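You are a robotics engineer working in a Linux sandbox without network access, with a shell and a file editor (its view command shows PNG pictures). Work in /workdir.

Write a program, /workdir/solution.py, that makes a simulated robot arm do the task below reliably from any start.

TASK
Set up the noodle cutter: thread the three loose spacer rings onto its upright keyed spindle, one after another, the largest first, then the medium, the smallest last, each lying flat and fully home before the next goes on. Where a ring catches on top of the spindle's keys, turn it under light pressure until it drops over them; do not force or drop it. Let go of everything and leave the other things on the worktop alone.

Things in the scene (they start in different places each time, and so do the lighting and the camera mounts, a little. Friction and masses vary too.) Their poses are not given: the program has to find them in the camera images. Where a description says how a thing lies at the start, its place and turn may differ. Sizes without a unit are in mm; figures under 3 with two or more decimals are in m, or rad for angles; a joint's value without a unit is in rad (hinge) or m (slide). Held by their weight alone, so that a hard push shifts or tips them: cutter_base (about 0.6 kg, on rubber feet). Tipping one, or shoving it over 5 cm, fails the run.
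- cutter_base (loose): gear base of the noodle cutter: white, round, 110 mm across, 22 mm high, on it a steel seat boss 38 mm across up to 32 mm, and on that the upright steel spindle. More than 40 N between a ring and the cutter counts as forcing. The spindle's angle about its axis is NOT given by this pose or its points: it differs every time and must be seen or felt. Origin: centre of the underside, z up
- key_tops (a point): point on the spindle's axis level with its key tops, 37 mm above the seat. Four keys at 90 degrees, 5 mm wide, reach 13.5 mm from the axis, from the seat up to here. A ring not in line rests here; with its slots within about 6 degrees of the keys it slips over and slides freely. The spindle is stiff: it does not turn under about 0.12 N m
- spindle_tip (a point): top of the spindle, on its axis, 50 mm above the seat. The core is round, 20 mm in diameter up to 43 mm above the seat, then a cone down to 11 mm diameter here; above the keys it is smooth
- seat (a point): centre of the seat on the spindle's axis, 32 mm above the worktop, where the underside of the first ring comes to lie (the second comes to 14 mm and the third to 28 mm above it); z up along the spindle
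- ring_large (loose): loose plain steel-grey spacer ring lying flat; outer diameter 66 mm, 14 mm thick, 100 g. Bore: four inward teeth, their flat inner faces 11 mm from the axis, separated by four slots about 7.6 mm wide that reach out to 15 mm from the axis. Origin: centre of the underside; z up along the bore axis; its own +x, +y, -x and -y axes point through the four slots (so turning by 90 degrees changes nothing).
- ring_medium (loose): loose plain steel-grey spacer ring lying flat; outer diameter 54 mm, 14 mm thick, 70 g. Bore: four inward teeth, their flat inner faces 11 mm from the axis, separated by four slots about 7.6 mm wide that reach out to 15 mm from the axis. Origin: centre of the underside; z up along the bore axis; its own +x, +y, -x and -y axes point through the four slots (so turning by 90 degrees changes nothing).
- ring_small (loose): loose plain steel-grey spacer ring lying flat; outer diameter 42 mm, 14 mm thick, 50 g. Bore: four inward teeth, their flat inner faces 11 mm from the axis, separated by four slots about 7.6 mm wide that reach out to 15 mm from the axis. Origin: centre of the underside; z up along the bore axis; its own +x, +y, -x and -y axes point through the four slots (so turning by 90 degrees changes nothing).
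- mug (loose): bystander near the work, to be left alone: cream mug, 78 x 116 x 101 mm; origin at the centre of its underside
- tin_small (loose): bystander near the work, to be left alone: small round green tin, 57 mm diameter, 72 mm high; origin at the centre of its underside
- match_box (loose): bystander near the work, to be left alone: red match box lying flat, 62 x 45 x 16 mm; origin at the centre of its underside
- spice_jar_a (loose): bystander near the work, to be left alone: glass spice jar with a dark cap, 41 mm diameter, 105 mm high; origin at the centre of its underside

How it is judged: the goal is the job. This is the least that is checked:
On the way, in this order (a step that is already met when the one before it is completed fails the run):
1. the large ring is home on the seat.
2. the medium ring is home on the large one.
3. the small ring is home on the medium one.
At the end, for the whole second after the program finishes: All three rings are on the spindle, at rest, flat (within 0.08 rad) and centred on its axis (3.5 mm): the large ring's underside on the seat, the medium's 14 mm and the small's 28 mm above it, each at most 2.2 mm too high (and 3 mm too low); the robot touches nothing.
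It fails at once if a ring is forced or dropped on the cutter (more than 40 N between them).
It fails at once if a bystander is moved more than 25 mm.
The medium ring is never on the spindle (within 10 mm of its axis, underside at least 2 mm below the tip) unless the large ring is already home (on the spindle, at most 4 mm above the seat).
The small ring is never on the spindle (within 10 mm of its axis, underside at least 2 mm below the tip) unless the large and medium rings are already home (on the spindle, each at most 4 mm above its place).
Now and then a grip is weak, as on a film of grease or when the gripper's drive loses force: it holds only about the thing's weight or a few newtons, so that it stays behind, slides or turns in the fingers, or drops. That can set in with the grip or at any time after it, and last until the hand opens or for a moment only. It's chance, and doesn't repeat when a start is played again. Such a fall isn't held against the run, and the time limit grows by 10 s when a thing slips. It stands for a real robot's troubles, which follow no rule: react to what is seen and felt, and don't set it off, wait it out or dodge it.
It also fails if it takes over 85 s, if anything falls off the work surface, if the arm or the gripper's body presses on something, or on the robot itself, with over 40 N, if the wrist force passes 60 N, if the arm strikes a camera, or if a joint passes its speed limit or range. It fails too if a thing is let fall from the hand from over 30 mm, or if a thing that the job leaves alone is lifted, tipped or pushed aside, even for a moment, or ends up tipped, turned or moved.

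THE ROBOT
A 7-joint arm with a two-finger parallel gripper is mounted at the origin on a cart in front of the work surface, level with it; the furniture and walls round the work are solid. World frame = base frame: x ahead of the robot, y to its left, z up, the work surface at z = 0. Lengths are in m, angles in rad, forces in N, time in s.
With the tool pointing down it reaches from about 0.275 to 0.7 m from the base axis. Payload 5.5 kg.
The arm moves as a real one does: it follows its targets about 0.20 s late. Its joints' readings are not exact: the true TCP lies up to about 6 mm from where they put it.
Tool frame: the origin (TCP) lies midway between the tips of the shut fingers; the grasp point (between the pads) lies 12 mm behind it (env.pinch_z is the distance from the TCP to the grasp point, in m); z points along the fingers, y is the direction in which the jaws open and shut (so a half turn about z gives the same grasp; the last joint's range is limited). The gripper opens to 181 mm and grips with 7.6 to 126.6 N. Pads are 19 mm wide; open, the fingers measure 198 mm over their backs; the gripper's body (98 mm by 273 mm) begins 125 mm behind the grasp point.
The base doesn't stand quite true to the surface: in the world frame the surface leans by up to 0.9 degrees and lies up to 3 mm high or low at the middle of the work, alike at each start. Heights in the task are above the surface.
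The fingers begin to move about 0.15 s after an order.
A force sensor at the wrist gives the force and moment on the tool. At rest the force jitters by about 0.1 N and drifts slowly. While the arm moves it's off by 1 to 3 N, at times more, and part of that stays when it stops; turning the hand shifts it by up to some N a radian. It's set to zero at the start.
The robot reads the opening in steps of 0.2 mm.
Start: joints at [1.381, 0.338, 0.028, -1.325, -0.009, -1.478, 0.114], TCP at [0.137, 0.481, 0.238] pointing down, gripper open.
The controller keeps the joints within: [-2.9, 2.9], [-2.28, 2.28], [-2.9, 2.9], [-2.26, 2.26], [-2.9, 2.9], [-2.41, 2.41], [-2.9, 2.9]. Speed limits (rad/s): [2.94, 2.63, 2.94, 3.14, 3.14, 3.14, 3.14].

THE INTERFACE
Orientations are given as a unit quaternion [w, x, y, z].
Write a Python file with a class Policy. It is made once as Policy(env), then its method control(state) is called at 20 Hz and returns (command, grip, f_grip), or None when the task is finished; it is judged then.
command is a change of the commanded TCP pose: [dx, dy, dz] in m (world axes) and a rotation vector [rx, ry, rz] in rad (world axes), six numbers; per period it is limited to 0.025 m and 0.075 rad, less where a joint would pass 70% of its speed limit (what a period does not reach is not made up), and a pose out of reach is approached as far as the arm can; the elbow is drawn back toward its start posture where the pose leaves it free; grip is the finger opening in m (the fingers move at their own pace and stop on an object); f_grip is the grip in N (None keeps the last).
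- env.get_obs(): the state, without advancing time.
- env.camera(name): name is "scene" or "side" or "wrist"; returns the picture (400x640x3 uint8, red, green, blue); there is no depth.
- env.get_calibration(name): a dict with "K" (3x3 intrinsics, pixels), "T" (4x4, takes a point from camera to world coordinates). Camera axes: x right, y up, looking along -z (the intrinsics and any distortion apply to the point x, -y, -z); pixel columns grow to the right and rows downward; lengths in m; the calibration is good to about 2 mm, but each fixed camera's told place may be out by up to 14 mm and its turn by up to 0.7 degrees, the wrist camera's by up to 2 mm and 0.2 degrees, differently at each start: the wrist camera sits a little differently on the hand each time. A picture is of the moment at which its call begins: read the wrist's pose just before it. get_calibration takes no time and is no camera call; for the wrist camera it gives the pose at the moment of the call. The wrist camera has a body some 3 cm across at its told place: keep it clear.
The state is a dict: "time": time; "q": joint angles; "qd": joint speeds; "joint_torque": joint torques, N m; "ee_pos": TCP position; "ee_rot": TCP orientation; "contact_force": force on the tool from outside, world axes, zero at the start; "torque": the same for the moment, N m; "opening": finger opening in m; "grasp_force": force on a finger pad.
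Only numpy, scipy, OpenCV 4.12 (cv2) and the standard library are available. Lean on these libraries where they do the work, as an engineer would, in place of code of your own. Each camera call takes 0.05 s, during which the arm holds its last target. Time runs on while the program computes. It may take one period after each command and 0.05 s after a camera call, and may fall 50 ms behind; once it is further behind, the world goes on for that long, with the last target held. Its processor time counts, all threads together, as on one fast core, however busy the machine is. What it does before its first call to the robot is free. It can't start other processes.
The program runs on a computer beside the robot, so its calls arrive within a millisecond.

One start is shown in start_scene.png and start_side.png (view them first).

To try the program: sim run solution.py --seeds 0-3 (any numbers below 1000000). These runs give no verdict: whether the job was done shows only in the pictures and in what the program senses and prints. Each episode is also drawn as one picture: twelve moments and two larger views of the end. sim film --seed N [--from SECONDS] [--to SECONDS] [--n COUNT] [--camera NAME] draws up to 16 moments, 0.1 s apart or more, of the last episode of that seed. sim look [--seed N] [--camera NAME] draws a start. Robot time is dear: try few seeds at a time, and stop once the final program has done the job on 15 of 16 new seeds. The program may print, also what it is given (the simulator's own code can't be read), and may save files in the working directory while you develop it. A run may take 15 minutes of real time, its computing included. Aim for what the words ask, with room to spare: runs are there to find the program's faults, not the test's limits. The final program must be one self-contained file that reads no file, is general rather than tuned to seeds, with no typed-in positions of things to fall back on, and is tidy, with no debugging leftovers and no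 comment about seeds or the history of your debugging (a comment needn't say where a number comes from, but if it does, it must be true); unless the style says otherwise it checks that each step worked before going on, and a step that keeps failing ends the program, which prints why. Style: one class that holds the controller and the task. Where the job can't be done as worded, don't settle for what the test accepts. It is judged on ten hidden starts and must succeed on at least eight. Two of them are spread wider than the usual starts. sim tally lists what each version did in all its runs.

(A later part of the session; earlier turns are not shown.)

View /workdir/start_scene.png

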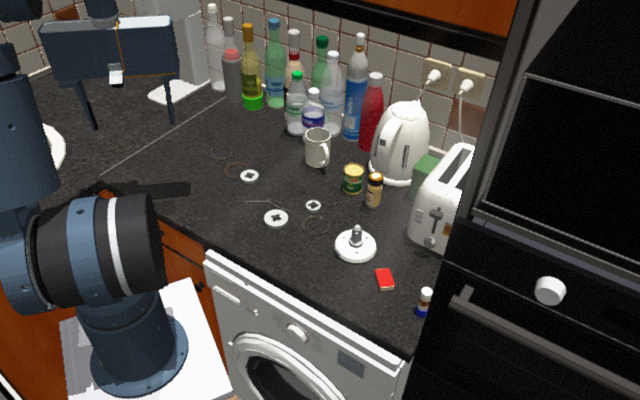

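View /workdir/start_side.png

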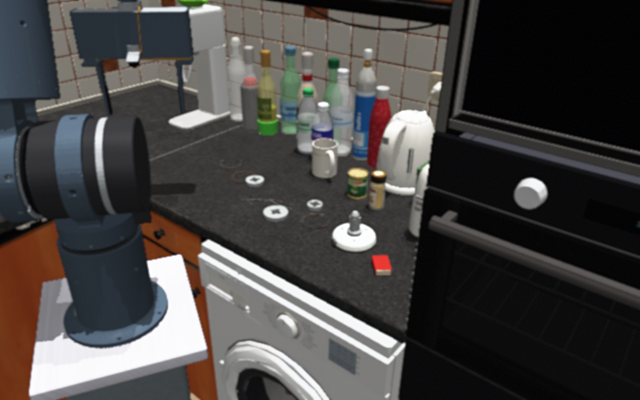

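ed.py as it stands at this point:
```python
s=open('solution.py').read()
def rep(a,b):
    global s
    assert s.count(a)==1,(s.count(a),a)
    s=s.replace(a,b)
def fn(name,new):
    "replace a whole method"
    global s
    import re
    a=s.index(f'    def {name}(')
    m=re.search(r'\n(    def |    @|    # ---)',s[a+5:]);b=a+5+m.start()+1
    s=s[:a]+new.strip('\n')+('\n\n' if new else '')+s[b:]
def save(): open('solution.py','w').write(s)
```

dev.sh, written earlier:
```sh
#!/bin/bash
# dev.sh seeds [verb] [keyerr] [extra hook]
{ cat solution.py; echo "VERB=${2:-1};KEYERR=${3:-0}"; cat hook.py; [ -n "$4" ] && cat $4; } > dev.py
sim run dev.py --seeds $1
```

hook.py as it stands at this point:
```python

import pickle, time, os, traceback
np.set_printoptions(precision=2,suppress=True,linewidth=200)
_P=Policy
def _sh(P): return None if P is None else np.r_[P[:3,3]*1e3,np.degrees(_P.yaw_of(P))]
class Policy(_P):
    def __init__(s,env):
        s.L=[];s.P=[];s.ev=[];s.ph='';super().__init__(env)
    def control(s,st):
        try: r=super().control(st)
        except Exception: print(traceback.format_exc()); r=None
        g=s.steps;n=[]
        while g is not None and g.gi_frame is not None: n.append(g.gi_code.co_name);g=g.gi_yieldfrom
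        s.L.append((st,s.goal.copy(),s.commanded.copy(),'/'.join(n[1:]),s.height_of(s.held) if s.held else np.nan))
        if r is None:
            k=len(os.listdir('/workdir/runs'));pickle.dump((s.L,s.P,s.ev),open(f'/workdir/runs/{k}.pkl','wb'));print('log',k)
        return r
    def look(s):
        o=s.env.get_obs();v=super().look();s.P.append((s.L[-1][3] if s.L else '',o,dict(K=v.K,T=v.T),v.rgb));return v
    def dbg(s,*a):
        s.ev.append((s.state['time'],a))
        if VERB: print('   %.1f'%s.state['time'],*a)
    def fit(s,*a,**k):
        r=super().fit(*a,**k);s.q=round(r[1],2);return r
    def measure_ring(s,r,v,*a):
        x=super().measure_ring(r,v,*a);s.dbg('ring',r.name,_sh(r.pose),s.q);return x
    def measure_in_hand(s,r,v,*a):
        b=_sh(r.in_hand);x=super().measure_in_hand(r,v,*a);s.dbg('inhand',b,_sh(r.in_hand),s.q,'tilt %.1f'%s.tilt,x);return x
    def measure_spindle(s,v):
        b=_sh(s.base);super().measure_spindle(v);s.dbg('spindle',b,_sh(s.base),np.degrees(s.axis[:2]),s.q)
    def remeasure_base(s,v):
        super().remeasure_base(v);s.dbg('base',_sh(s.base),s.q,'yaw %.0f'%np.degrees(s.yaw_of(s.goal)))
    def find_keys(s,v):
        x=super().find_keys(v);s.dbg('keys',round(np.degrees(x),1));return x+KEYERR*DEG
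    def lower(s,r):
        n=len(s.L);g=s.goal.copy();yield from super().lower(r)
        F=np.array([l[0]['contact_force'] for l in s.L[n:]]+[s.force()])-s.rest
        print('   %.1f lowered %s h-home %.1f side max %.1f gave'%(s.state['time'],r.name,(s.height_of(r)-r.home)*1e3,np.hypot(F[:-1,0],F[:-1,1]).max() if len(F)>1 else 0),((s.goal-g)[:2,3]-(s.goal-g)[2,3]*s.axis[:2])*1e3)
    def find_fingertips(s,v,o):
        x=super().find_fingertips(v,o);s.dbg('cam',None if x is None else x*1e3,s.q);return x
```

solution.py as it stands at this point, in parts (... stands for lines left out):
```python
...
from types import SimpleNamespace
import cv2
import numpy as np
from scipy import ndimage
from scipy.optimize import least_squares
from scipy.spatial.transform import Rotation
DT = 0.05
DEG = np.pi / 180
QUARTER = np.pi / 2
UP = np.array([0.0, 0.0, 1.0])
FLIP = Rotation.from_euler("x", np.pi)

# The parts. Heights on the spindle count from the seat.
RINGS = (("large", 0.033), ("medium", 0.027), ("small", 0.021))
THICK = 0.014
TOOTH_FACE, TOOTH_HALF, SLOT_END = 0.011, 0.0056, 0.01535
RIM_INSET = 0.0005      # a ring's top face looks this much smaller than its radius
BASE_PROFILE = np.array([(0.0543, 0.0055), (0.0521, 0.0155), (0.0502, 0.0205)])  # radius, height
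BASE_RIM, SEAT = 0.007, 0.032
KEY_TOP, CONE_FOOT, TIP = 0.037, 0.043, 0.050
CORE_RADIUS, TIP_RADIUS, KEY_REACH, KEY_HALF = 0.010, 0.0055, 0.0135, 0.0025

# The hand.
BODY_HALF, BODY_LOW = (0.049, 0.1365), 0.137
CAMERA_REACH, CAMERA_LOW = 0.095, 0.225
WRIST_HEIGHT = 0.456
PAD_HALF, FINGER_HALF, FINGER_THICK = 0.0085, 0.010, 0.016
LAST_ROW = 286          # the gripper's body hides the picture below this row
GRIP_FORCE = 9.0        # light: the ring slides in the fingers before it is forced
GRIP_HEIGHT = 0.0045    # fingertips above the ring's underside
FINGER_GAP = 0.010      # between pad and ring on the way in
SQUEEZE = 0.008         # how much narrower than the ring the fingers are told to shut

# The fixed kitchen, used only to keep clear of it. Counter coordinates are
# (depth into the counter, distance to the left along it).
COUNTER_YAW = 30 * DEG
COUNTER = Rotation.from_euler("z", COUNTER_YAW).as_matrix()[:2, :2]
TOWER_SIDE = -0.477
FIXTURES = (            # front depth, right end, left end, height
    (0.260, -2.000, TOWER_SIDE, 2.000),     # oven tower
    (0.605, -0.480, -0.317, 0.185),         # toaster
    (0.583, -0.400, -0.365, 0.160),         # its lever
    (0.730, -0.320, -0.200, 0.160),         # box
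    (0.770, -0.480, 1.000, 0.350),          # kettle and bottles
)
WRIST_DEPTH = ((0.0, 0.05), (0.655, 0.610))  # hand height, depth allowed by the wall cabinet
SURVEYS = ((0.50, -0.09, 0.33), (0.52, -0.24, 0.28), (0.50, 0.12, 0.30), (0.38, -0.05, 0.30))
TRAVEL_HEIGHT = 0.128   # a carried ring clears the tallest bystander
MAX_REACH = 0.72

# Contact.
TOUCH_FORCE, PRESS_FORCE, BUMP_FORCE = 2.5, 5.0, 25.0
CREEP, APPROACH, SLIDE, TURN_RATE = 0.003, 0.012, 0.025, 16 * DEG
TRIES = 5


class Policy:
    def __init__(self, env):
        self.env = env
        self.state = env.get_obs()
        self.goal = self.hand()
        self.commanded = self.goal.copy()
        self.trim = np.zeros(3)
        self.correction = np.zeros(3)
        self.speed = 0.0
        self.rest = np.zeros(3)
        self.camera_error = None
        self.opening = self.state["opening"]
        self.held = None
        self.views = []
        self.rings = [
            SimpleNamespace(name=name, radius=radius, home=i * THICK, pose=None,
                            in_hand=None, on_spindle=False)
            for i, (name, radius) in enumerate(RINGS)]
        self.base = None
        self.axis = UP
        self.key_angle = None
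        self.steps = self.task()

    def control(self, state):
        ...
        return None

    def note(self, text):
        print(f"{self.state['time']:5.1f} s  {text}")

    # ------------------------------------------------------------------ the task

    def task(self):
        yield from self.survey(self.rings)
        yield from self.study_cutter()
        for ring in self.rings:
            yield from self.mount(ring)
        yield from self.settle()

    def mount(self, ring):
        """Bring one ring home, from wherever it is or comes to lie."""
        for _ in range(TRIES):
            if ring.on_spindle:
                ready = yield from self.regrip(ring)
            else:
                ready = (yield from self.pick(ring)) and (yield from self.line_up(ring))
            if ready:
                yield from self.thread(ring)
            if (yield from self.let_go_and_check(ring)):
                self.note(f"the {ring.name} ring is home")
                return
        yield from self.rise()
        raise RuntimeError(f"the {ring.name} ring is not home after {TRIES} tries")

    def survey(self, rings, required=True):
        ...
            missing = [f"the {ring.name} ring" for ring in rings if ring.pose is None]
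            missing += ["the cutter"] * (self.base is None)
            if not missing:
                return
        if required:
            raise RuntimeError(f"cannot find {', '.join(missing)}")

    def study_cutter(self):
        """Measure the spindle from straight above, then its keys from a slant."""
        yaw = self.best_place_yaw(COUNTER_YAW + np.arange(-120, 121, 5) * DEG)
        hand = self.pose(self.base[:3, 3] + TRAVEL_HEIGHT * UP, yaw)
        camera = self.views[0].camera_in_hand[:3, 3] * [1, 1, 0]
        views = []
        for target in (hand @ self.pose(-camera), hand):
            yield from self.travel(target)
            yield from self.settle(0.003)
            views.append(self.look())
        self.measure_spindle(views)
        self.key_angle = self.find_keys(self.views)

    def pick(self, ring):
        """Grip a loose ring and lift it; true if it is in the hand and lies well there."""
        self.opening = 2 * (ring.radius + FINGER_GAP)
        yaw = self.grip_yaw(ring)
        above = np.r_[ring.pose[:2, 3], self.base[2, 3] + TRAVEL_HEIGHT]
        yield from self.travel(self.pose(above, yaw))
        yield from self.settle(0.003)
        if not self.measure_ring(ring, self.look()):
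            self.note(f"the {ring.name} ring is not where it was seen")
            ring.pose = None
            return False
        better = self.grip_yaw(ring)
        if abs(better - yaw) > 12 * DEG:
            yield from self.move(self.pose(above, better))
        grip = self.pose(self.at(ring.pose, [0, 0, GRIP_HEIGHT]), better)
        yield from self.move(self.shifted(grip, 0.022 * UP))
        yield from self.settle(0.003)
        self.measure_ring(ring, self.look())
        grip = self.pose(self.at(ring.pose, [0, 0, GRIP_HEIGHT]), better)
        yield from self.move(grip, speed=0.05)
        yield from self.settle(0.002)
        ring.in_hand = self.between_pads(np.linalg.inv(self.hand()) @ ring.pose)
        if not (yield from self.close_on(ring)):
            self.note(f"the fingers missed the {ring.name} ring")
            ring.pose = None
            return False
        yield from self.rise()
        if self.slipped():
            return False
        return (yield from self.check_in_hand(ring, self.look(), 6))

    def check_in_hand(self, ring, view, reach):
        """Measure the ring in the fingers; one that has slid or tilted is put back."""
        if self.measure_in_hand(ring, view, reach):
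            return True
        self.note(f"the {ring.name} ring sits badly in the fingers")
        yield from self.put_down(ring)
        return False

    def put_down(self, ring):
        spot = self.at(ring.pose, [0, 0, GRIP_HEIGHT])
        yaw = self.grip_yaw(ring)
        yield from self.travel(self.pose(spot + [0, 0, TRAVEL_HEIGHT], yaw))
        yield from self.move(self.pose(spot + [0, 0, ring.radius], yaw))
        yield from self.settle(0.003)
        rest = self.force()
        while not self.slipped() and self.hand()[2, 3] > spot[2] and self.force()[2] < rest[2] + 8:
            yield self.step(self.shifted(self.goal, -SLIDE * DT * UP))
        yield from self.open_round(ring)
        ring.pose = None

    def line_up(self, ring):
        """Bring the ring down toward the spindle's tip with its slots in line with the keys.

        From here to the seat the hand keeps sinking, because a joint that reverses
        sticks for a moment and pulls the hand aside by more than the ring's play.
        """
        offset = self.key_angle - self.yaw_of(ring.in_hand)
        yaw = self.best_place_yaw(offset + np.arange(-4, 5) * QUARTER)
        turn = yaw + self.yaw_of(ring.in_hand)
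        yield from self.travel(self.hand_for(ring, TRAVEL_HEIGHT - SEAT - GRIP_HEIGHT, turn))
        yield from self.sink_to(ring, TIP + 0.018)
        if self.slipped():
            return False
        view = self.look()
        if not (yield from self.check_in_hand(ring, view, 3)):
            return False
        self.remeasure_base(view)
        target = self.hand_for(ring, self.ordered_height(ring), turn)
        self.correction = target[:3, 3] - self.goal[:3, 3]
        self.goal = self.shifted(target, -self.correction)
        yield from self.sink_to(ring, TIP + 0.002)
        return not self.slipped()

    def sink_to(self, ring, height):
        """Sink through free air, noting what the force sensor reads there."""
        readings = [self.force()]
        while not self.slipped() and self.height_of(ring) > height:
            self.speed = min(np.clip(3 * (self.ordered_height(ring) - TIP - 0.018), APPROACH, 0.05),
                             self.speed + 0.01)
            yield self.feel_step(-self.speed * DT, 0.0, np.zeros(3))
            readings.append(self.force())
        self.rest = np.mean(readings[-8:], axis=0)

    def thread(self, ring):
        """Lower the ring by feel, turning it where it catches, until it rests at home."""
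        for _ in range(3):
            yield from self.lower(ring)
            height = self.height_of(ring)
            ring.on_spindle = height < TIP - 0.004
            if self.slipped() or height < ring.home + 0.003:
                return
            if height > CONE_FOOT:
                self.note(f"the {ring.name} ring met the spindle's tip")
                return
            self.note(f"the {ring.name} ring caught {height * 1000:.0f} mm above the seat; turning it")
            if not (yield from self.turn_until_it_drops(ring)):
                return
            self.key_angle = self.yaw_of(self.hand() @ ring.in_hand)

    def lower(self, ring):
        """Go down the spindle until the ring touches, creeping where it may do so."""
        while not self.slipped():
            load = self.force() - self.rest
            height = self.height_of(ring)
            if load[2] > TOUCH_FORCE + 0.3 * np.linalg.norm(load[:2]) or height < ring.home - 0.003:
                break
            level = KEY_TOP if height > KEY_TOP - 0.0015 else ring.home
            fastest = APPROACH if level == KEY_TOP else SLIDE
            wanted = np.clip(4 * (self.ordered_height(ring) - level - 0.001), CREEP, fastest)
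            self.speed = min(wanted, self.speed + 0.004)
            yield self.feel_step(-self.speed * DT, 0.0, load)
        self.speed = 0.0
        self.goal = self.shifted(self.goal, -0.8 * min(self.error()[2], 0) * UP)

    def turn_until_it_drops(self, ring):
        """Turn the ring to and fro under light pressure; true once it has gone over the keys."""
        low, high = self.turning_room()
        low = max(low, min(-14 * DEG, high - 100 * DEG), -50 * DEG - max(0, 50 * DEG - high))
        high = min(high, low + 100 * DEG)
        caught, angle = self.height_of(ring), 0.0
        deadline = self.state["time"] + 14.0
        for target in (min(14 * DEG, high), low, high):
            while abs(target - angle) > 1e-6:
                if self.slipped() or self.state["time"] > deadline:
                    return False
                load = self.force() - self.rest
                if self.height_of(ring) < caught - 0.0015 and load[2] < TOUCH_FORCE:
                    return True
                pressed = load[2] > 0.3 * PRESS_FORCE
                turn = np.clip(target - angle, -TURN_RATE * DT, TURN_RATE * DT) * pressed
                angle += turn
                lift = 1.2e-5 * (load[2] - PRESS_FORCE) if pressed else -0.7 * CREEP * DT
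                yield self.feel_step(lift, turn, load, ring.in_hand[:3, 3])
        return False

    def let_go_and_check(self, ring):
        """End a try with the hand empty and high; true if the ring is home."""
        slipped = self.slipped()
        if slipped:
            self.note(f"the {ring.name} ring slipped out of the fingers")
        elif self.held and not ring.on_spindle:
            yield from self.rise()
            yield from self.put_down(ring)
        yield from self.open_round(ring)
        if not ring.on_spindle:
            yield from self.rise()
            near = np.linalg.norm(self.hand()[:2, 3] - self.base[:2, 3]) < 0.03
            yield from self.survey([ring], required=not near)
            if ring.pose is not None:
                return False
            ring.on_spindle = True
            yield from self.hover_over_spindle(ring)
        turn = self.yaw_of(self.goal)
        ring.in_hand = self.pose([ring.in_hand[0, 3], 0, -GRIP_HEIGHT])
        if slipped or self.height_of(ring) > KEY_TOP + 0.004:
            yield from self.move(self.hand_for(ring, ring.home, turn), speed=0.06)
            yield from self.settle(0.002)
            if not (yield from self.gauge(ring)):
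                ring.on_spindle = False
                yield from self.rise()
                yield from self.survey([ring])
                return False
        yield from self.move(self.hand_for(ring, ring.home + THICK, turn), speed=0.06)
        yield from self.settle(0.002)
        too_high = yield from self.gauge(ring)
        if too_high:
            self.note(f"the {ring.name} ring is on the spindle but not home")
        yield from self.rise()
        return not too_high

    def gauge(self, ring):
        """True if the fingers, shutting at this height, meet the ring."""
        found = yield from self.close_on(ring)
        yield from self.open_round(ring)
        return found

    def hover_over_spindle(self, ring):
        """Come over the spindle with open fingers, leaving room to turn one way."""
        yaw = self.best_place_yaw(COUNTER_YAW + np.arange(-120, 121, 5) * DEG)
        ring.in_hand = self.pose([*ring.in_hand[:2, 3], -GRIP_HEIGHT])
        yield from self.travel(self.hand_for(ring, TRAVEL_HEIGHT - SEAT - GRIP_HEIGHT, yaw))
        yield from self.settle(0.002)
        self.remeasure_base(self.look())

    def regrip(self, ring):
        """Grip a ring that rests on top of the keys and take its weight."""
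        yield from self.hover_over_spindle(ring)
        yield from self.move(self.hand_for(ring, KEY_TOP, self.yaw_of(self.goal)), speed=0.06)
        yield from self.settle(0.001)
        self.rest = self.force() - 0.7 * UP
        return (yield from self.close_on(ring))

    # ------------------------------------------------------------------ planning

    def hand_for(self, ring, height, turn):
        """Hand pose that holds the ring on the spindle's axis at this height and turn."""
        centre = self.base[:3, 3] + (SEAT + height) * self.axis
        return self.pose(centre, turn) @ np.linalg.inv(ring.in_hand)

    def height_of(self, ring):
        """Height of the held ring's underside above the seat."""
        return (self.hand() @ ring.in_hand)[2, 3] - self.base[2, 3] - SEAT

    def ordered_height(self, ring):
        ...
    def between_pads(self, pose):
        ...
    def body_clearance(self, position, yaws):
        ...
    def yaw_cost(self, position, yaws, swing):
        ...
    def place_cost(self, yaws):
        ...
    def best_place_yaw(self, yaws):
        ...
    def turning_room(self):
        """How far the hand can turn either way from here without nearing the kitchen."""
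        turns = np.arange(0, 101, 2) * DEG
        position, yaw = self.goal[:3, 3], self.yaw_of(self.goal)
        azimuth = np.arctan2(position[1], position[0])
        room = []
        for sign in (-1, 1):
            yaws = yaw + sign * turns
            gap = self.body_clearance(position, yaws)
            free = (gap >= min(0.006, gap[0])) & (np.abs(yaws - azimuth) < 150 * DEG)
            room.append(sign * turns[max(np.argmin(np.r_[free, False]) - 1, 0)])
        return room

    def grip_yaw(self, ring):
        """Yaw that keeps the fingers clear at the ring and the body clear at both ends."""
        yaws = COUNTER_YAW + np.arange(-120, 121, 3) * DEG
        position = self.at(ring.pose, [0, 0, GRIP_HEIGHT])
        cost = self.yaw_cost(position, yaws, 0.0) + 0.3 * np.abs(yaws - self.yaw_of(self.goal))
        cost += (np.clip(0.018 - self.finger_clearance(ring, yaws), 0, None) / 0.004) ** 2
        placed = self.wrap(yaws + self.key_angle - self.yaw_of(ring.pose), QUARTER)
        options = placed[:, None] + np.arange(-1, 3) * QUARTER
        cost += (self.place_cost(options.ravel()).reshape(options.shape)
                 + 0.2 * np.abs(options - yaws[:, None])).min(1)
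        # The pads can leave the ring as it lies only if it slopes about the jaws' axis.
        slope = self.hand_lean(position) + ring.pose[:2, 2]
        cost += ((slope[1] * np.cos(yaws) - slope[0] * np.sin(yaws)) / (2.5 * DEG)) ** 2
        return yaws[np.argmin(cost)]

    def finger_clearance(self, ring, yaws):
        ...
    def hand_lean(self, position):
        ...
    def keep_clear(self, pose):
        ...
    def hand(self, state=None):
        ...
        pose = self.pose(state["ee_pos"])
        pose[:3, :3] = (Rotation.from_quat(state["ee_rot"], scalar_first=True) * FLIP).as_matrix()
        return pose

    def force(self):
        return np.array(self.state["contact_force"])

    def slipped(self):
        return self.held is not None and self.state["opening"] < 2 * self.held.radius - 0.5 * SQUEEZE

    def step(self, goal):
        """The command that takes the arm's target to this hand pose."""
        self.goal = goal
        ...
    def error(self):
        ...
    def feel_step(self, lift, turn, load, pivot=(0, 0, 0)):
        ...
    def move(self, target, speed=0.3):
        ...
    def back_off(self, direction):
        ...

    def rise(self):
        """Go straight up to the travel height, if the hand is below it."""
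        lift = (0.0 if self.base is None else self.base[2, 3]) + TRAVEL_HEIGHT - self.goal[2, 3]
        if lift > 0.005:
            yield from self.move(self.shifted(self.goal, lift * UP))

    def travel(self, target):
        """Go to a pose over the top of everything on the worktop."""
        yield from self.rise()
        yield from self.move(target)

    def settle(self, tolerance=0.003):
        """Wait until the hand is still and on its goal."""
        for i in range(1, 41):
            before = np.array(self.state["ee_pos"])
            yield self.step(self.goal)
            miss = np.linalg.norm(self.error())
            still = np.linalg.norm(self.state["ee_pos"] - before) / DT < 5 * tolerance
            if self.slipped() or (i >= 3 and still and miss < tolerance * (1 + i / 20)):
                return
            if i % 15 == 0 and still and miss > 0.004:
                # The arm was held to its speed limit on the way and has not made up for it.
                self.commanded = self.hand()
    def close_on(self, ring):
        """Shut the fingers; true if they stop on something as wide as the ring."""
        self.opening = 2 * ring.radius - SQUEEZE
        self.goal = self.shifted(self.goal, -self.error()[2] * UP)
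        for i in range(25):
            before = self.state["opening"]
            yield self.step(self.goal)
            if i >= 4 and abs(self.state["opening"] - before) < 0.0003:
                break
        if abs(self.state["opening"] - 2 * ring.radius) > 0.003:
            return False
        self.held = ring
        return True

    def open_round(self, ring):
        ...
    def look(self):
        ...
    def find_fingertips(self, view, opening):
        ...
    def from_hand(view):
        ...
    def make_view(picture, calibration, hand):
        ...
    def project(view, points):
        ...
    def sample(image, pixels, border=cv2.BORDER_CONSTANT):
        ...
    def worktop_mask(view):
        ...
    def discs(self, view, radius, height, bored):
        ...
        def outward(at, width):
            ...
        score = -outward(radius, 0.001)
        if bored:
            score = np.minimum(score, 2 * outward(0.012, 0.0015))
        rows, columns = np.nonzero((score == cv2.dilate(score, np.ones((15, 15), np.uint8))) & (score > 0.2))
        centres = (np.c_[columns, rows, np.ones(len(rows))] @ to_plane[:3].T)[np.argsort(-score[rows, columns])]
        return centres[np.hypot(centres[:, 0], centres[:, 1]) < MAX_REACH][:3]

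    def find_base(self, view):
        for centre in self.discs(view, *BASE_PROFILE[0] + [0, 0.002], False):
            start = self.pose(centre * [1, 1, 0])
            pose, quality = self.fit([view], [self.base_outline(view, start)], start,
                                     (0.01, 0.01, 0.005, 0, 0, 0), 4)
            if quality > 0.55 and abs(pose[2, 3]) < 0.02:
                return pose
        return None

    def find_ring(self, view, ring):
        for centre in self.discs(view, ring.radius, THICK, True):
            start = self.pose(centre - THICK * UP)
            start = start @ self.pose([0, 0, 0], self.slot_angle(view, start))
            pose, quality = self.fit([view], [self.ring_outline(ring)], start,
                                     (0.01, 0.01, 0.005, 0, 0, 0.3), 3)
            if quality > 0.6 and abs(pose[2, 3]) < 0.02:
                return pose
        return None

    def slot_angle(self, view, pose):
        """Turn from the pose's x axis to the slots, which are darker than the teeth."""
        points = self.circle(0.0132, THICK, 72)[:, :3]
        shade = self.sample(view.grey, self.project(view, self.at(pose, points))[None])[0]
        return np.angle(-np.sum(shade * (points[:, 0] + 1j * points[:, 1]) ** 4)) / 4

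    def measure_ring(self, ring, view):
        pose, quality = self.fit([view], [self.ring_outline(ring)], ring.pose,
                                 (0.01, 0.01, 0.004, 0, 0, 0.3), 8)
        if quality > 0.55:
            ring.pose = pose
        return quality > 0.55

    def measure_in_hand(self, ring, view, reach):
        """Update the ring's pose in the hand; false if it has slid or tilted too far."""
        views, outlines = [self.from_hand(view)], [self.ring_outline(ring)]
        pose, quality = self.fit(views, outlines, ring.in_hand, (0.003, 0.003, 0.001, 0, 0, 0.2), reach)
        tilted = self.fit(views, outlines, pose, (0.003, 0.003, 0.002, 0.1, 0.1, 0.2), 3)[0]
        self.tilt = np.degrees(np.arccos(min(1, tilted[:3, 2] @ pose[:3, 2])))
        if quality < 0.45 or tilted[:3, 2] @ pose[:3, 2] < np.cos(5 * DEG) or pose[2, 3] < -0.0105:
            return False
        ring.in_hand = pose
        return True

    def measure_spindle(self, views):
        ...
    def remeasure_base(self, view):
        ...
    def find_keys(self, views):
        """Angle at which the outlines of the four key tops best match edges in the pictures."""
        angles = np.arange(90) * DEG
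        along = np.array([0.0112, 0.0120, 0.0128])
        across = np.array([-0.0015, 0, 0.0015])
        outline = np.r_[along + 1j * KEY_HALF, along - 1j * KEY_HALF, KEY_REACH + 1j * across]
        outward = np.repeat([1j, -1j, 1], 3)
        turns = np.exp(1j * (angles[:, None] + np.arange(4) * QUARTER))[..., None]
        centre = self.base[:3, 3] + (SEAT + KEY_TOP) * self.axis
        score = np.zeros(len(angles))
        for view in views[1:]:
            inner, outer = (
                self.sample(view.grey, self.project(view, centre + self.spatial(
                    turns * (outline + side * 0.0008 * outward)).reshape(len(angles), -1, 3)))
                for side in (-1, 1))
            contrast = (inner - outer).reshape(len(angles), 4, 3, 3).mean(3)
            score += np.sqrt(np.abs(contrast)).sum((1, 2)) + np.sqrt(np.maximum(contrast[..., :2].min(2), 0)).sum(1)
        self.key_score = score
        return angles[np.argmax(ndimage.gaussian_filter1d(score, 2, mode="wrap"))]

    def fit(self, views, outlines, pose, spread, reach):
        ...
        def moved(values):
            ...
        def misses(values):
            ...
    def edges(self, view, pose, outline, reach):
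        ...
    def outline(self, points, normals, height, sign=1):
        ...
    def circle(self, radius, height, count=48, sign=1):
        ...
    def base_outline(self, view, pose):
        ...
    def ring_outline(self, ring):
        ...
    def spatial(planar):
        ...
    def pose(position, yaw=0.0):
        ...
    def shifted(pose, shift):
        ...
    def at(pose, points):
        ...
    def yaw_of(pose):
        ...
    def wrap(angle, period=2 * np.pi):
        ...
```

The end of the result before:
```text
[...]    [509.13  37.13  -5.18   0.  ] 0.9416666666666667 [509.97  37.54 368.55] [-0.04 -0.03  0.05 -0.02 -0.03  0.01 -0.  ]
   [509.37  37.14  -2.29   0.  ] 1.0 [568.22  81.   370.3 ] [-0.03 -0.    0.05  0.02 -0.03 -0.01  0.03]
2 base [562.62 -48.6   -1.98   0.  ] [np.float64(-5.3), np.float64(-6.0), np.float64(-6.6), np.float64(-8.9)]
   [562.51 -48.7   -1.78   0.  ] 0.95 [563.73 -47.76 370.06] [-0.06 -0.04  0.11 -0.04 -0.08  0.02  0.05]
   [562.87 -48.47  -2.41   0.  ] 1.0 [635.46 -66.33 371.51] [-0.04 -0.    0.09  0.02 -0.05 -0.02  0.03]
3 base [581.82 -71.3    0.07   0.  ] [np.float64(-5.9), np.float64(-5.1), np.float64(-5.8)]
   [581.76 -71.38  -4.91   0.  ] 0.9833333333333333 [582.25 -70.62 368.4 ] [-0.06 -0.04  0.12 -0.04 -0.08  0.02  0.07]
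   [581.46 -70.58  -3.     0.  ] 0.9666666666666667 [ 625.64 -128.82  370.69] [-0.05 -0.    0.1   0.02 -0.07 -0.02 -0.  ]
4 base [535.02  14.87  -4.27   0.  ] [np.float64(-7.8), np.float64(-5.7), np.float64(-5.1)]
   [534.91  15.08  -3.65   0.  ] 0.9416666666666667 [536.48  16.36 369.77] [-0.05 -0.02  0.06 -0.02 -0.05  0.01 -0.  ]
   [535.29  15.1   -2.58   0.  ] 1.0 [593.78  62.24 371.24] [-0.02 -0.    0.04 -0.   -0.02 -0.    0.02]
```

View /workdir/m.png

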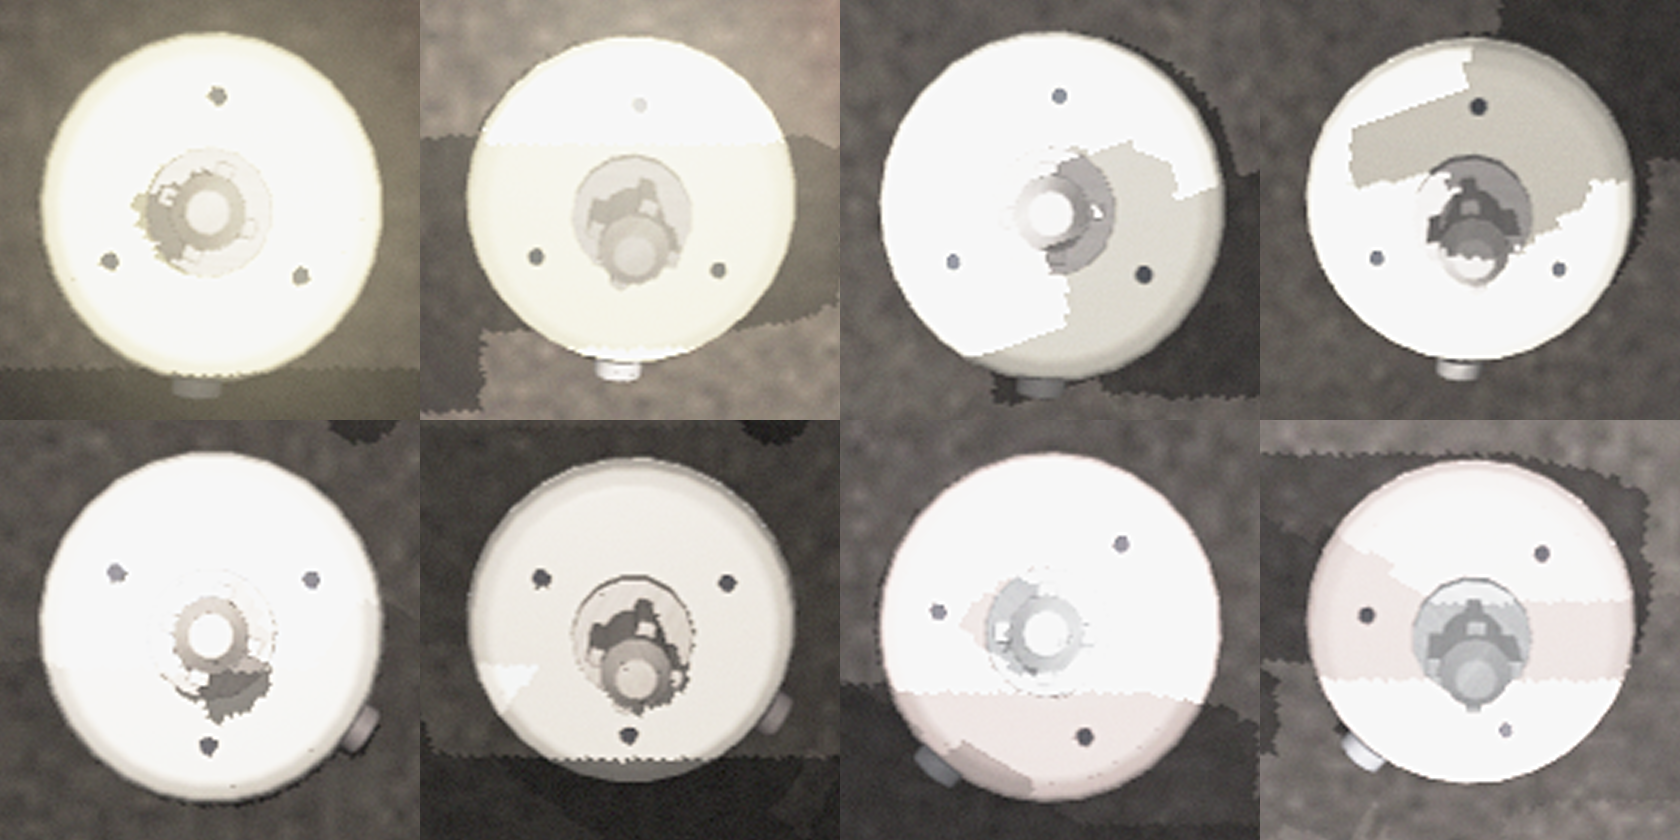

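```bash
cd /workdir; python3 - <<'E'
import ed
from ed import rep,fn
rep("[(0.0543, 0.0055), (0.0521, 0.0155), (0.0502, 0.0205)]","[(0.0543, 0.006), (0.0521, 0.016), (0.0502, 0.021)]")
rep("TOUCH_FORCE, PRESS_FORCE, BUMP_FORCE = 2.5, 5.0, 25.0","TOUCH_FORCE, PRESS_FORCE, BUMP_FORCE = 2.5, 5.0, 25.0\nTWIST_LIMIT = 0.1       # N m, below what turns the spindle")
rep("TRIES = 5","TRIES = 6")
rep("in_hand=None, on_spindle=False)","spot=None, in_hand=None, on_spindle=False)")
fn('task','''
    def task(self):
        yield from self.survey(self.rings, SURVEYS)
        self.require(self.rings)
        for ring in self.rings:
            ring.spot = ring.pose
        yield from self.study_cutter()
        for ring in self.rings:
            yield from self.mount(ring)
        yield from self.settle()
''')
fn('survey','''
    def survey(self, rings, stations):
        """Look down from one station after another until the rings and the cutter are found."""
        for depth, left, height in stations:
            if self.base is not None and all(ring.pose is not None for ring in rings):
                return
            yield from self.travel(self.pose([*COUNTER @ [depth, left], height], COUNTER_YAW))
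            yield from self.settle(0.006)
            view = self.look()
            if self.base is None:
                self.base = self.find_base(view)
            for ring in rings:
                if ring.pose is None:
                    ring.pose = self.find_ring(view, ring)

    def require(self, rings):
        missing = [f"the {ring.name} ring" for ring in rings if ring.pose is None]
        missing += ["the cutter"] * (self.base is None)
        if missing:
            raise RuntimeError(f"cannot find {', '.join(missing)}")
''')
fn('study_cutter','''
    def study_cutter(self):
        """Measure the spindle from straight above, then its keys from a slant."""
        above = yield from self.look_at_cutter(overhead=True)
        slanted = yield from self.look_at_cutter(overhead=False)
        self.measure_spindle(above, slanted)
        self.key_angle = self.find_keys([above, slanted])

    def look_at_cutter(self, overhead):
        """A picture with the camera, or else the fingers, over the spindle."""
        yaw = self.best_place_yaw(COUNTER_YAW + np.arange(-120, 121, 5) * DEG)
        hand = self.pose(self.base[:3, 3] + TRAVEL_HEIGHT * UP, yaw)
        if overhead:
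            hand = hand @ self.pose(-self.camera_place * [1, 1, 0])
        yield from self.travel(hand)
        yield from self.settle()
        return self.look()
''')
rep("""        self.camera_error = None
""","""        self.camera_place = (np.linalg.inv(self.goal) @ env.get_calibration("wrist")["T"])[:3, 3]
        self.camera_error = None
""")
fn('pick','''
    def pick(self, ring):
        """Grip a loose ring and lift it; true if it is in the hand and lies well there."""
        self.opening = 2 * (ring.radius + FINGER_GAP)
        yaw = self.grip_yaw(ring)
        above = np.r_[ring.pose[:2, 3], self.base[2, 3] + TRAVEL_HEIGHT]
        yield from self.travel(self.pose(above, yaw))
        yield from self.settle()
        if not self.measure_ring(ring, self.look()):
            self.note(f"the {ring.name} ring is not where it was seen")
            return False
        better = self.grip_yaw(ring)
        if abs(better - yaw) > 12 * DEG:
            yield from self.move(self.pose(above, better))
        yield from self.move(self.pose(self.grip_point(ring) + 0.022 * UP, better), speed=0.14)
        yield from self.settle()
        self.measure_ring(ring, self.look())
        yield from self.move(self.pose(self.grip_point(ring), better), speed=0.04)
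        yield from self.settle(0.0015)
        if not (yield from self.close_on(ring)):
            self.note(f"the fingers missed the {ring.name} ring")
            return False
        ring.in_hand = self.between_pads(np.linalg.inv(self.hand()) @ ring.pose)
        yield from self.rise()
        if self.slipped() or ring.pose[2, 2] < np.cos(MAX_TILT):
            return False
        return self.check_in_hand(ring, self.look(), 6)

    def grip_point(self, ring):
        return self.at(ring.pose, [0, 0, THICK / 2]) + (GRIP_HEIGHT - THICK / 2) * UP
''')
rep("TRIES = 6","MAX_TILT = 5 * DEG      # a ring tilted more than this is laid flat and gripped again\nTRIES = 6")
rep("np.cos(5 * DEG)","np.cos(MAX_TILT)")
rep("position = self.at(ring.pose, [0, 0, GRIP_HEIGHT])","position = self.grip_point(ring)")
fn('check_in_hand','''
    def check_in_hand(self, ring, view, reach):
        good = self.measure_in_hand(ring, view, reach)
        if not good:
            self.note(f"the {ring.name} ring sits badly in the fingers")
        return good
''')
rep("if not (yield from self.check_in_hand(ring, view, 3)):","if not self.check_in_hand(ring, view, 3):")
fn('put_down','''
    def put_down(self, ring):
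        """Lower the ring onto the spot where it first lay; the worktop tips it flat."""
        ring.pose = ring.spot
        spot, yaw = self.grip_point(ring), self.grip_yaw(ring)
        yield from self.travel(self.pose(spot + TRAVEL_HEIGHT * UP, yaw))
        yield from self.move(self.pose(spot + ring.radius * UP, yaw), speed=0.14)
        yield from self.settle()
        rest = self.force()
        while not self.slipped() and self.goal[2, 3] > spot[2] and self.force()[2] < rest[2] + 8:
            yield self.step(self.shifted(self.goal, -SLIDE * DT * UP))
''')
fn('thread','''
    def thread(self, ring):
        """Lower the ring by feel, turning it where it catches, until it rests at home."""
        for _ in range(3):
            yield from self.lower(ring)
            height = self.height_of(ring)
            ring.on_spindle = height < TIP - 0.004
            if self.slipped() or height < ring.home + 0.003:
                return
            if not ring.on_spindle:
                self.note(f"the {ring.name} ring met the spindle's tip")
                return
            if height > KEY_TOP - 0.0045:
                self.note(f"the {ring.name} ring caught on the keys; turning it")
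                if not (yield from self.turn_until_it_drops(ring)):
                    return
''')
fn('lower','''
    def lower(self, ring):
        """Go down the spindle until the ring bears on something, creeping where it may do so."""
        touching = 0
        while not self.slipped():
            load = self.force() - self.rest
            push = load[2] - 0.3 * np.linalg.norm(load[:2])
            touching = touching + 1 if push > TOUCH_FORCE else 0
            height = self.height_of(ring)
            if push > PRESS_FORCE or touching > 8 or height < ring.home - 0.005:
                break
            level = KEY_TOP if height > KEY_TOP - 0.002 else ring.home
            fastest = CREEP if touching else APPROACH if level == KEY_TOP else SLIDE
            wanted = np.clip(4 * (self.ordered_height(ring) - level - 0.0005), CREEP, fastest)
            self.speed = min(wanted, self.speed + 0.004)
            yield self.feel_step(-self.speed * DT, 0.0, load)
        self.speed = 0.0
        self.goal = self.shifted(self.goal, -0.8 * min(self.error()[2], 0) * UP)
        yield self.step(self.goal)
''')
fn('turn_until_it_drops','''
    def turn_until_it_drops(self, ring):
        """Turn the ring to and fro under light pressure; true once it has gone over the keys."""
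        narrow, wide = sorted(self.turning_room(), key=abs)
        caught, angle, pivot = self.height_of(ring), 0.0, ring.in_hand[:3, 3]
        deadline = self.state["time"] + 12.0
        for target in (np.clip(narrow, -12 * DEG, 12 * DEG), wide):
            way = np.sign(target - angle)
            while way * (target - angle) > 1e-6 and way * (self.rest_twist - self.twist()) < TWIST_LIMIT:
                if self.slipped() or self.state["time"] > deadline:
                    return False
                load = self.force() - self.rest
                if self.height_of(ring) < caught - 0.0015 and load[2] < TOUCH_FORCE:
                    # It drops at the edge of the slots' play: go on toward the middle.
                    for _ in range(5):
                        yield self.feel_step(-CREEP * DT, way * 0.7 * DEG, self.force() - self.rest, pivot)
                    self.key_angle = self.yaw_of(self.goal @ ring.in_hand) if ring.slots_known else self.key_angle
                    return True
                pressed = load[2] > 0.3 * PRESS_FORCE
                turn = way * min(abs(target - angle), TURN_RATE * DT) * pressed
                angle += turn
                lift = 1.0e-5 * (load[2] - PRESS_FORCE) if pressed else -0.7 * CREEP * DT
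                yield self.feel_step(lift, turn, load, pivot)
        return False
''')
rep("self.key_angle = self.yaw_of(self.goal @ ring.in_hand) if ring.slots_known else self.key_angle","self.key_angle = self.yaw_of(self.goal @ ring.in_hand)")
fn('let_go_and_check','''
    def let_go_and_check(self, ring):
        """End a try with the hand empty and high; true if the ring is home, else say where it is."""
        if self.held and not self.slipped() and not ring.on_spindle:
            yield from self.put_down(ring)
        if self.slipped():
            self.note(f"the {ring.name} ring slipped out of the fingers")
        accounted_for = self.held is not None and not self.slipped()
        yield from self.open_round(ring)
        if not ring.on_spindle:
            yield from self.search(ring)
            if ring.pose is not None:
                return False
            accounted_for = False
            self.remeasure_base((yield from self.look_at_cutter(overhead=False)))
        ring.on_spindle = accounted_for or (yield from self.gauge(ring, ring.home))
        if not ring.on_spindle:
            ring.pose = None
            yield from self.survey([ring], SURVEYS)
            self.require([ring])
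            return False
        too_high = yield from self.gauge(ring, ring.home + THICK)
        if too_high:
            self.note(f"the {ring.name} ring is on the spindle but not home")
        yield from self.rise()
        return not too_high

    def search(self, ring):
        """Look for a ring that has left the hand; it keeps no pose if it may be on the spindle."""
        distance = np.linalg.norm(self.hand()[:2, 3] - self.base[:2, 3])
        ring.pose, self.views = None, []
        if distance > 0.03:
            yield from self.survey([ring], SURVEYS[:1])
        if ring.pose is None:
            view = yield from self.look_at_cutter(overhead=True)
            found = self.find_base(view)
            if found is not None:
                self.base[:2, 3] = found[:2, 3]
            ring.pose = self.find_ring(view, ring)
            if ring.pose is None:
                ring.pose = self.find_leaning_ring(view, ring)
        if ring.pose is None and distance > 0.12:
            yield from self.survey([ring], SURVEYS[1:])
''')
fn('gauge','''
    def gauge(self, ring, height):
        """True if the fingers meet the ring when they shut as if to grip it at this height."""
        centre = self.base[:3, 3] + (SEAT + height + GRIP_HEIGHT) * self.axis
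        yield from self.move(self.pose(centre, self.yaw_of(self.goal)), speed=0.08)
        yield from self.settle(0.0015)
        found = yield from self.close_on(ring)
        yield from self.open_round(ring)
        return found
''')
fn('hover_over_spindle','')
fn('regrip','''
    def regrip(self, ring):
        """Grip a ring that rests on top of the keys."""
        self.remeasure_base((yield from self.look_at_cutter(overhead=False)))
        ring.in_hand = self.pose(-GRIP_HEIGHT * UP)
        yield from self.move(self.hand_for(ring, KEY_TOP + 0.008, self.yaw_of(self.goal)), speed=0.08)
        yield from self.sink_to(ring, KEY_TOP + 0.003)
        yield from self.settle(0.001)
        self.rest -= 0.7 * UP       # the ring's weight, once it hangs in the fingers
        if not (yield from self.close_on(ring)):
            return False
        view = self.from_hand(self.look())
        ring.in_hand = ring.in_hand @ self.pose([0, 0, 0], self.slot_angle(view, ring.in_hand))
        return True
''')
rep("""        readings = [self.force()]
""","""        states = [self.state]
""")
rep("""            readings.append(self.force())
        self.rest = np.mean(readings[-8:], axis=0)
""","""            states.append(self.state)
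        self.rest = np.mean([state["contact_force"] for state in states[-8:]], axis=0)
        self.rest_twist = np.mean([state["torque"][2] for state in states[-8:]])
""")
rep("""        self.rest = np.zeros(3)
""","""        self.rest = np.zeros(3)
        self.rest_twist = 0.0
""")
rep('''    def slipped(self):''','''    def twist(self):
        return self.state["torque"][2]

    def slipped(self):''')
rep("turns = np.arange(0, 101, 2) * DEG","turns = np.arange(0, 87, 2) * DEG")
rep("""        self.goal = self.shifted(self.goal, -self.error()[2] * UP)
        for i in range(25):""","""        for i in range(25):""")
fn('travel','''
    def travel(self, target):
        """Go to a pose over the top of the loose things, and round the toaster if it is in the way."""
        yield from self.rise()
        speed = 0.2 if self.held else 0.3
        ends = np.array([self.goal[:2, 3], target[:2, 3]]) @ COUNTER
        gaps = np.linalg.norm(np.linspace(*ends, 20) - TOASTER_CORNER, axis=1)
        if gaps.min() < min(0.075, gaps[0] - 0.005, gaps[-1] - 0.005):
            corner = COUNTER @ [ends[:, 0].min(), ends[:, 1].max()]
            yield from self.move(self.pose([*corner, self.goal[2, 3]], self.yaw_of(self.goal)), speed)
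        yield from self.move(target, speed)
''')
rep("""TOWER_SIDE = -0.477
""","""TOWER_SIDE = -0.477
TOASTER_CORNER = (0.605, -0.317)
""")
rep("""    (0.605, -0.480, -0.317, 0.185),         # toaster""","""    (TOASTER_CORNER[0], -0.480, TOASTER_CORNER[1], 0.185),""")
fn('discs','''
    def discs(self, view, radius, plane, size, bored):
        """Poses of the likeliest bright discs of this radius in a patch of a plane, best first."""
        cell = 0.0015
        size = [int(length / cell) for length in size]
        to_plane = plane @ [[cell, 0, -cell * size[0] / 2], [0, cell, -cell * size[1] / 2], [0, 0, 0], [0, 0, 1]]
        to_picture = view.K @ np.diag([1, -1, -1]) @ (np.linalg.inv(view.T) @ to_plane)[:3]
        flat = cv2.warpPerspective(np.log(view.grey + 15), to_picture, size,
                                   flags=cv2.INTER_LINEAR | cv2.WARP_INVERSE_MAP,
                                   borderMode=cv2.BORDER_REPLICATE)
        slopes = np.array([cv2.Sobel(flat, cv2.CV_32F, 1 - i, i, scale=1 / 8) for i in (0, 1)])
        slopes /= cv2.magnitude(*slopes) + 0.04

        def outward(at, width):
            span = int(at / cell) + 3
            spokes = np.array(np.meshgrid(*[np.arange(-span, span + 1) * cell] * 2))
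            distance = np.hypot(*spokes) + 1e-9
            weight = np.exp(-0.5 * ((distance - at) / width) ** 2)
            return sum(cv2.filter2D(slope, -1, spoke / distance * weight / weight.sum())
                       for slope, spoke in zip(slopes, spokes))

        score = -outward(radius, 0.001)
        if bored:
            score = np.minimum(score, 2 * outward(0.012, 0.0015))
        rows, columns = np.nonzero((score == cv2.dilate(score, np.ones((15, 15), np.uint8))) & (score > 0.2))
        centres = np.c_[columns, rows, np.ones(len(rows))] @ to_plane[:3].T
        found = [(score[row, column], self.shifted(plane, centre - plane[:3, 3]))
                 for row, column, centre in zip(rows, columns, centres) if np.hypot(*centre[:2]) < MAX_REACH]
        return sorted(found, key=lambda disc: -disc[0])[:3]

    def level_discs(self, view, radius, height, bored):
        """The same for the whole of the worktop within reach; poses of their undersides."""
        plane = self.pose([MAX_REACH / 2 + 0.03, 0.17, height])
        return [self.shifted(pose, -height * UP)
                for _, pose in self.discs(view, radius, plane, (MAX_REACH, 1.0), bored)]
''')
fn('find_base','''
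    def find_base(self, view):
        for start in self.level_discs(view, *BASE_PROFILE[0], False):
            pose, quality = self.fit([view], [self.base_outline(view, start)], start,
                                     (0.01, 0.01, 0.005, 0, 0, 0), 4)
            if quality > 0.55 and abs(pose[2, 3]) < 0.02:
                return pose
        return None
''')
fn('find_ring','''
    def find_ring(self, view, ring):
        """Pose of the ring if it lies flat on the worktop or on something low."""
        for start in self.level_discs(view, ring.radius, THICK, True):
            pose, quality = self.fit([view], [self.ring_outline(ring)], self.turned_to_slots(view, start),
                                     (0.01, 0.01, 0.005, 0, 0, 0.3), 3)
            if quality > 0.6 and -0.025 < pose[2, 3] < 0.025:
                return pose
        return None

    def find_leaning_ring(self, view, ring):
        """Pose of the ring if it lies on the cutter's base or leans against it."""
        starts = []
        for azimuth in np.arange(12) * 30 * DEG:
            for distance, height, tilt in ((0.045, 0.036, 0), (0.065, 0.028, 18), (0.065, 0.030, 35)):
                plane = self.base @ self.pose([0, 0, 0], azimuth) @ self.pose([distance, 0, height])
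                plane[:3, :3] = plane[:3, :3] @ Rotation.from_euler("y", tilt * DEG).as_matrix()
                starts += self.discs(view, ring.radius, plane, (0.13, 0.13), True)[:1]
        best, best_quality = None, 0.5
        for _, top in sorted(starts, key=lambda disc: -disc[0])[:5]:
            start = self.turned_to_slots(view, top @ self.pose(-THICK * UP))
            pose, quality = self.fit([view], [self.ring_outline(ring)], start, LEANING_SPREAD, 4)
            offset = self.grip_point(SimpleNamespace(pose=pose)) - self.base[:3, 3]
            if quality > best_quality and np.hypot(*offset[:2]) > 0.025 and 0 < offset[2] < 0.05:
                best, best_quality = pose, quality
        return best
''')
fn('slot_angle','''
    def turned_to_slots(self, view, pose):
        """A ring's pose, turned so that its x axis runs through a slot; slots are darker than teeth."""
        points = self.circle(0.0132, THICK, 72)[:, :3]
        shade = self.sample(view.grey, self.project(view, self.at(pose, points))[None])[0]
        return pose @ self.pose([0, 0, 0], np.angle(-np.sum(shade * (points[:, 0] + 1j * points[:, 1]) ** 4)) / 4)
''')
rep("""        view = self.from_hand(self.look())
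        ring.in_hand = ring.in_hand @ self.pose([0, 0, 0], self.slot_angle(view, ring.in_hand))
""","""        ring.in_hand = self.turned_to_slots(self.from_hand(self.look()), ring.in_hand)
""")
fn('measure_ring','''
    def measure_ring(self, ring, view):
        """Refine a loose ring's pose from nearer by; false if it is not there."""
        outlines = [self.ring_outline(ring)]
        pose, quality = self.fit([view], outlines, ring.pose, (0.01, 0.01, 0.004, 0, 0, 0.3), 8)
        leaning, leaning_quality = self.fit([view], outlines, pose, LEANING_SPREAD, 4)
        if leaning[2, 2] < np.cos(MAX_TILT) and (pose[2, 2] < np.cos(MAX_TILT) or leaning_quality > quality + 0.1):
            pose, quality = leaning, leaning_quality
        if quality > 0.45:
            ring.pose = pose
        return quality > 0.45
''')
rep("MAX_TILT = 5","LEANING_SPREAD = (0.01, 0.01, 0.006, 0.15, 0.15, 0.3)   # doubt in a leaning ring's pose\nMAX_TILT = 5")
fn('measure_spindle','''
    def measure_spindle(self, above, slanted):
        """The base's place and height, and the lean of the spindle against it."""
        fits = [self.fit([view], [self.base_outline(view, self.base)], self.base,
                         (0.01, 0.01, 0.005, 0, 0, 0), 8) for view in (above, slanted)]
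        if min(quality for _, quality in fits) < 0.5:
            raise RuntimeError("the cutter cannot be measured")
        self.base = fits[0][0]
        self.base[2, 3] = np.mean([pose[2, 3] for pose, _ in fits])
        top = np.r_[self.circle(TIP_RADIUS, SEAT + TIP, 24), self.circle(CORE_RADIUS, SEAT + CONE_FOOT, 36, 0)]
        spindle, quality = self.fit([above], [top], self.base, (0.002, 0.002, 0, 0, 0, 0), 2.5)
        slope = (spindle[:3, 3] - self.base[:3, 3]) / (SEAT + CONE_FOOT - BASE_RIM)
        if quality > 0.5 and np.linalg.norm(slope) < 2 * DEG:
            self.axis = UP + slope
            self.base = self.shifted(self.base, -BASE_RIM * slope)
''')
rep("for view in views[1:]:\n            inner","for view in views:\n            inner")
ed.save()
h=open('hook.py').read()
h=h.replace("def measure_spindle(s,v):","def measure_spindle(s,*v):").replace("super().measure_spindle(v)","super().measure_spindle(*v)").replace("s.dbg('ring',r.name,_sh(r.pose),s.q)","s.dbg('ring',r.name,_sh(r.pose),s.q,'tilt %.0f'%np.degrees(np.arccos(min(1,r.pose[2,2]))))")
h=h.replace("s.dbg('keys',round(np.degrees(x),1))","k=ndimage.gaussian_filter1d(s.key_score,2,mode='wrap');s.dbg('keys',round(np.degrees(x),1),'margin %.2f'%((k.max()-np.roll(k,-k.argmax())[12:-11].max())/k.max()))")
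h+='''    def grip_yaw(s,r):
        y=super().grip_yaw(r);s.dbg('gripyaw %.0f finger %.1f body %.1f d %.3f'%(np.degrees(y),s.finger_clearance(r,np.array([y]))[0]*1e3,s.body_clearance(s.grip_point(r),y)[0]*1e3,r.pose[:2,3]@COUNTER[:,0]));return y
'''
open('hook.py','w').write(h)
E
cat > drop.py <<'E'
_P2=Policy
class Policy(_P2):
    todo=None;until=-1
    def control(s,st):
        r=super().control(st)
        if s.todo is None: s.todo=dict(DROPS)
        if r is None: return r
        if s.held and s.held.name in s.todo and 'line_up' in s.L[-1][3]+('line_up' if 'thread' in s.L[-1][3] else ''):
            d,h=s.todo[s.held.name]
            if np.linalg.norm(s.hand()[:2,3]-s.base[:2,3])<d and s.height_of(s.held)<h:
                print('   INJECT',st['time']);s.until=st['time']+.22;s.w=2*s.held.radius+.002;del s.todo[s.held.name]
        return (r[0],s.w,r[2]) if st['time']<s.until else r
E
(echo "DROPS=dict(large=(.125,1),medium=(.005,.07),small=(.005,.045))"; cat drop.py) > x.py; ./dev.sh 7 1 0 x.py
```

```text
seed 7: ran (67.59 s, 0.89 s of it while the program computed)
  peaks (forces smoothed over 0.04 s; joint_speed as a share of its limit): {'wrist_N': 15.59, 'joint_speed': 0.46}
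  printed:
       1.8 cam [0.65 0.53 1.07] 1.0
       4.5 spindle [525.98  31.66  -0.91   0.  ] [525.01  32.55  -3.18   0.  ] [0.   0.61] 0.87
       4.5 keys 56.0 margin 0.38
       4.5 gripyaw 12 finger 17.9 body 49.2 d 0.630
       6.2 ring large [594.36 233.81  -5.22 -36.22] 0.99 tilt 0
       6.2 gripyaw 9 finger 19.2 body 43.7 d 0.632
       7.4 ring large [594.47 234.1   -6.12 -36.4 ] 0.94 tilt 0
       9.3 inhand [  0.11  -0.    -4.08 -45.39] [  0.22   0.17  -4.11 -45.05] 0.99 tilt 1.0 True
       INJECT 10.0333
     10.5 s  the large ring slipped out of the fingers
       12.8 base [525.12  31.83  -3.18   0.  ] 1.0 yaw 30
       16.8 gripyaw 30 finger 28.9 body 36.1 d 0.588
       18.2 ring large [581.99 169.5   -4.34 -27.27] 0.95 tilt 0
       18.2 gripyaw 30 finger 27.8 body 36.3 d 0.589
       19.4 ring large [582.1  169.7   -5.01 -27.31] 0.97 tilt 0
       21.3 inhand [ -0.4   -0.    -5.27 -57.32] [ -0.36   0.26  -5.18 -57.14] 0.9 tilt 1.1 True
       23.3 inhand [ -0.36   0.26  -5.18 -57.14] [ -0.51   0.23  -5.69 -57.04] 0.83 tilt 1.1 True
       23.3 base [525.21  31.84  -3.18   0.  ] 1.0 yaw 23
       30.0 lowered large h-home -1.3 side max 1.7 gave [ 0.   -0.01]
     32.2 s  the large ring is home
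       32.2 gripyaw 18 finger 56.2 body 209.4 d 0.432
       33.5 ring medium [389.39 190.21  -7.08  27.89] 0.92 tilt 0
       33.5 gripyaw 18 finger 54.7 body 209.7 d 0.432
       34.8 ring medium [389.68 190.45  -6.58  27.91] 0.97 tilt 0
       36.6 inhand [ 0.72  0.   -4.77  9.91] [ 0.83  0.17 -5.29  0.26] 0.92 tilt 1.2 True
       INJECT 38.75
       38.9 inhand [ 0.83  0.17 -5.29  0.26] [ 1.03  0.19 -4.82  0.44] 0.87 tilt 0.4 True
       38.9 base [525.24  32.13  -3.18   0.  ] 1.0 yaw -34
     39.2 s  the medium ring slipped out of the fingers
       42.5 base [525.24  31.83  -3.18   0.  ] 1.0 yaw 30
     46.3 s  the medium ring is home
       46.3 gripyaw 84 finger 18.2 body 103.5 d 0.527
       47.7 ring small [443.62 288.86  -6.45 -39.43] 0.91 tilt 0
       47.7 gripyaw 30 finger 48.2 body 146.4 d 0.529
       49.8 ring small [443.98 289.2   -6.3  -39.64] 0.93 tilt 0
     51.3 s  the small ring slipped out of the fingers
       53.2 gripyaw 30 finger 62.4 body 158.6 d 0.516
       54.6 ring small [435.06 281.77  -6.92 -42.03] 0.97 tilt 0
       54.6 gripyaw 30 finger 62.2 body 157.3 d 0.518
       55.7 ring small [435.37 282.17  -6.53 -41.87] 0.95 tilt 0
       57.5 inhand [ -0.3   -0.    -5.27 -71.87] [ -0.36   0.22  -5.67 -71.65] 0.92 tilt 1.6 True
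       60.2 inhand [ -0.36   0.22  -5.67 -71.65] [ -0.27   0.23  -5.39 -71.87] 0.85 tilt 1.0 True
       60.2 base [525.28  31.76  -3.18   0.  ] 1.0 yaw 38
       INJECT 62.1917
       62.7 lowered small h-home 11.1 side max 0.8 gave [-0.   -0.01]
     62.7 s  the small ring slipped out of the fingers
     66.0 s  the small ring is home
    All three rings are home.
    log 5
seed 7 drawn, picture: /workdir/pics/film_10_7.png
1 run
```

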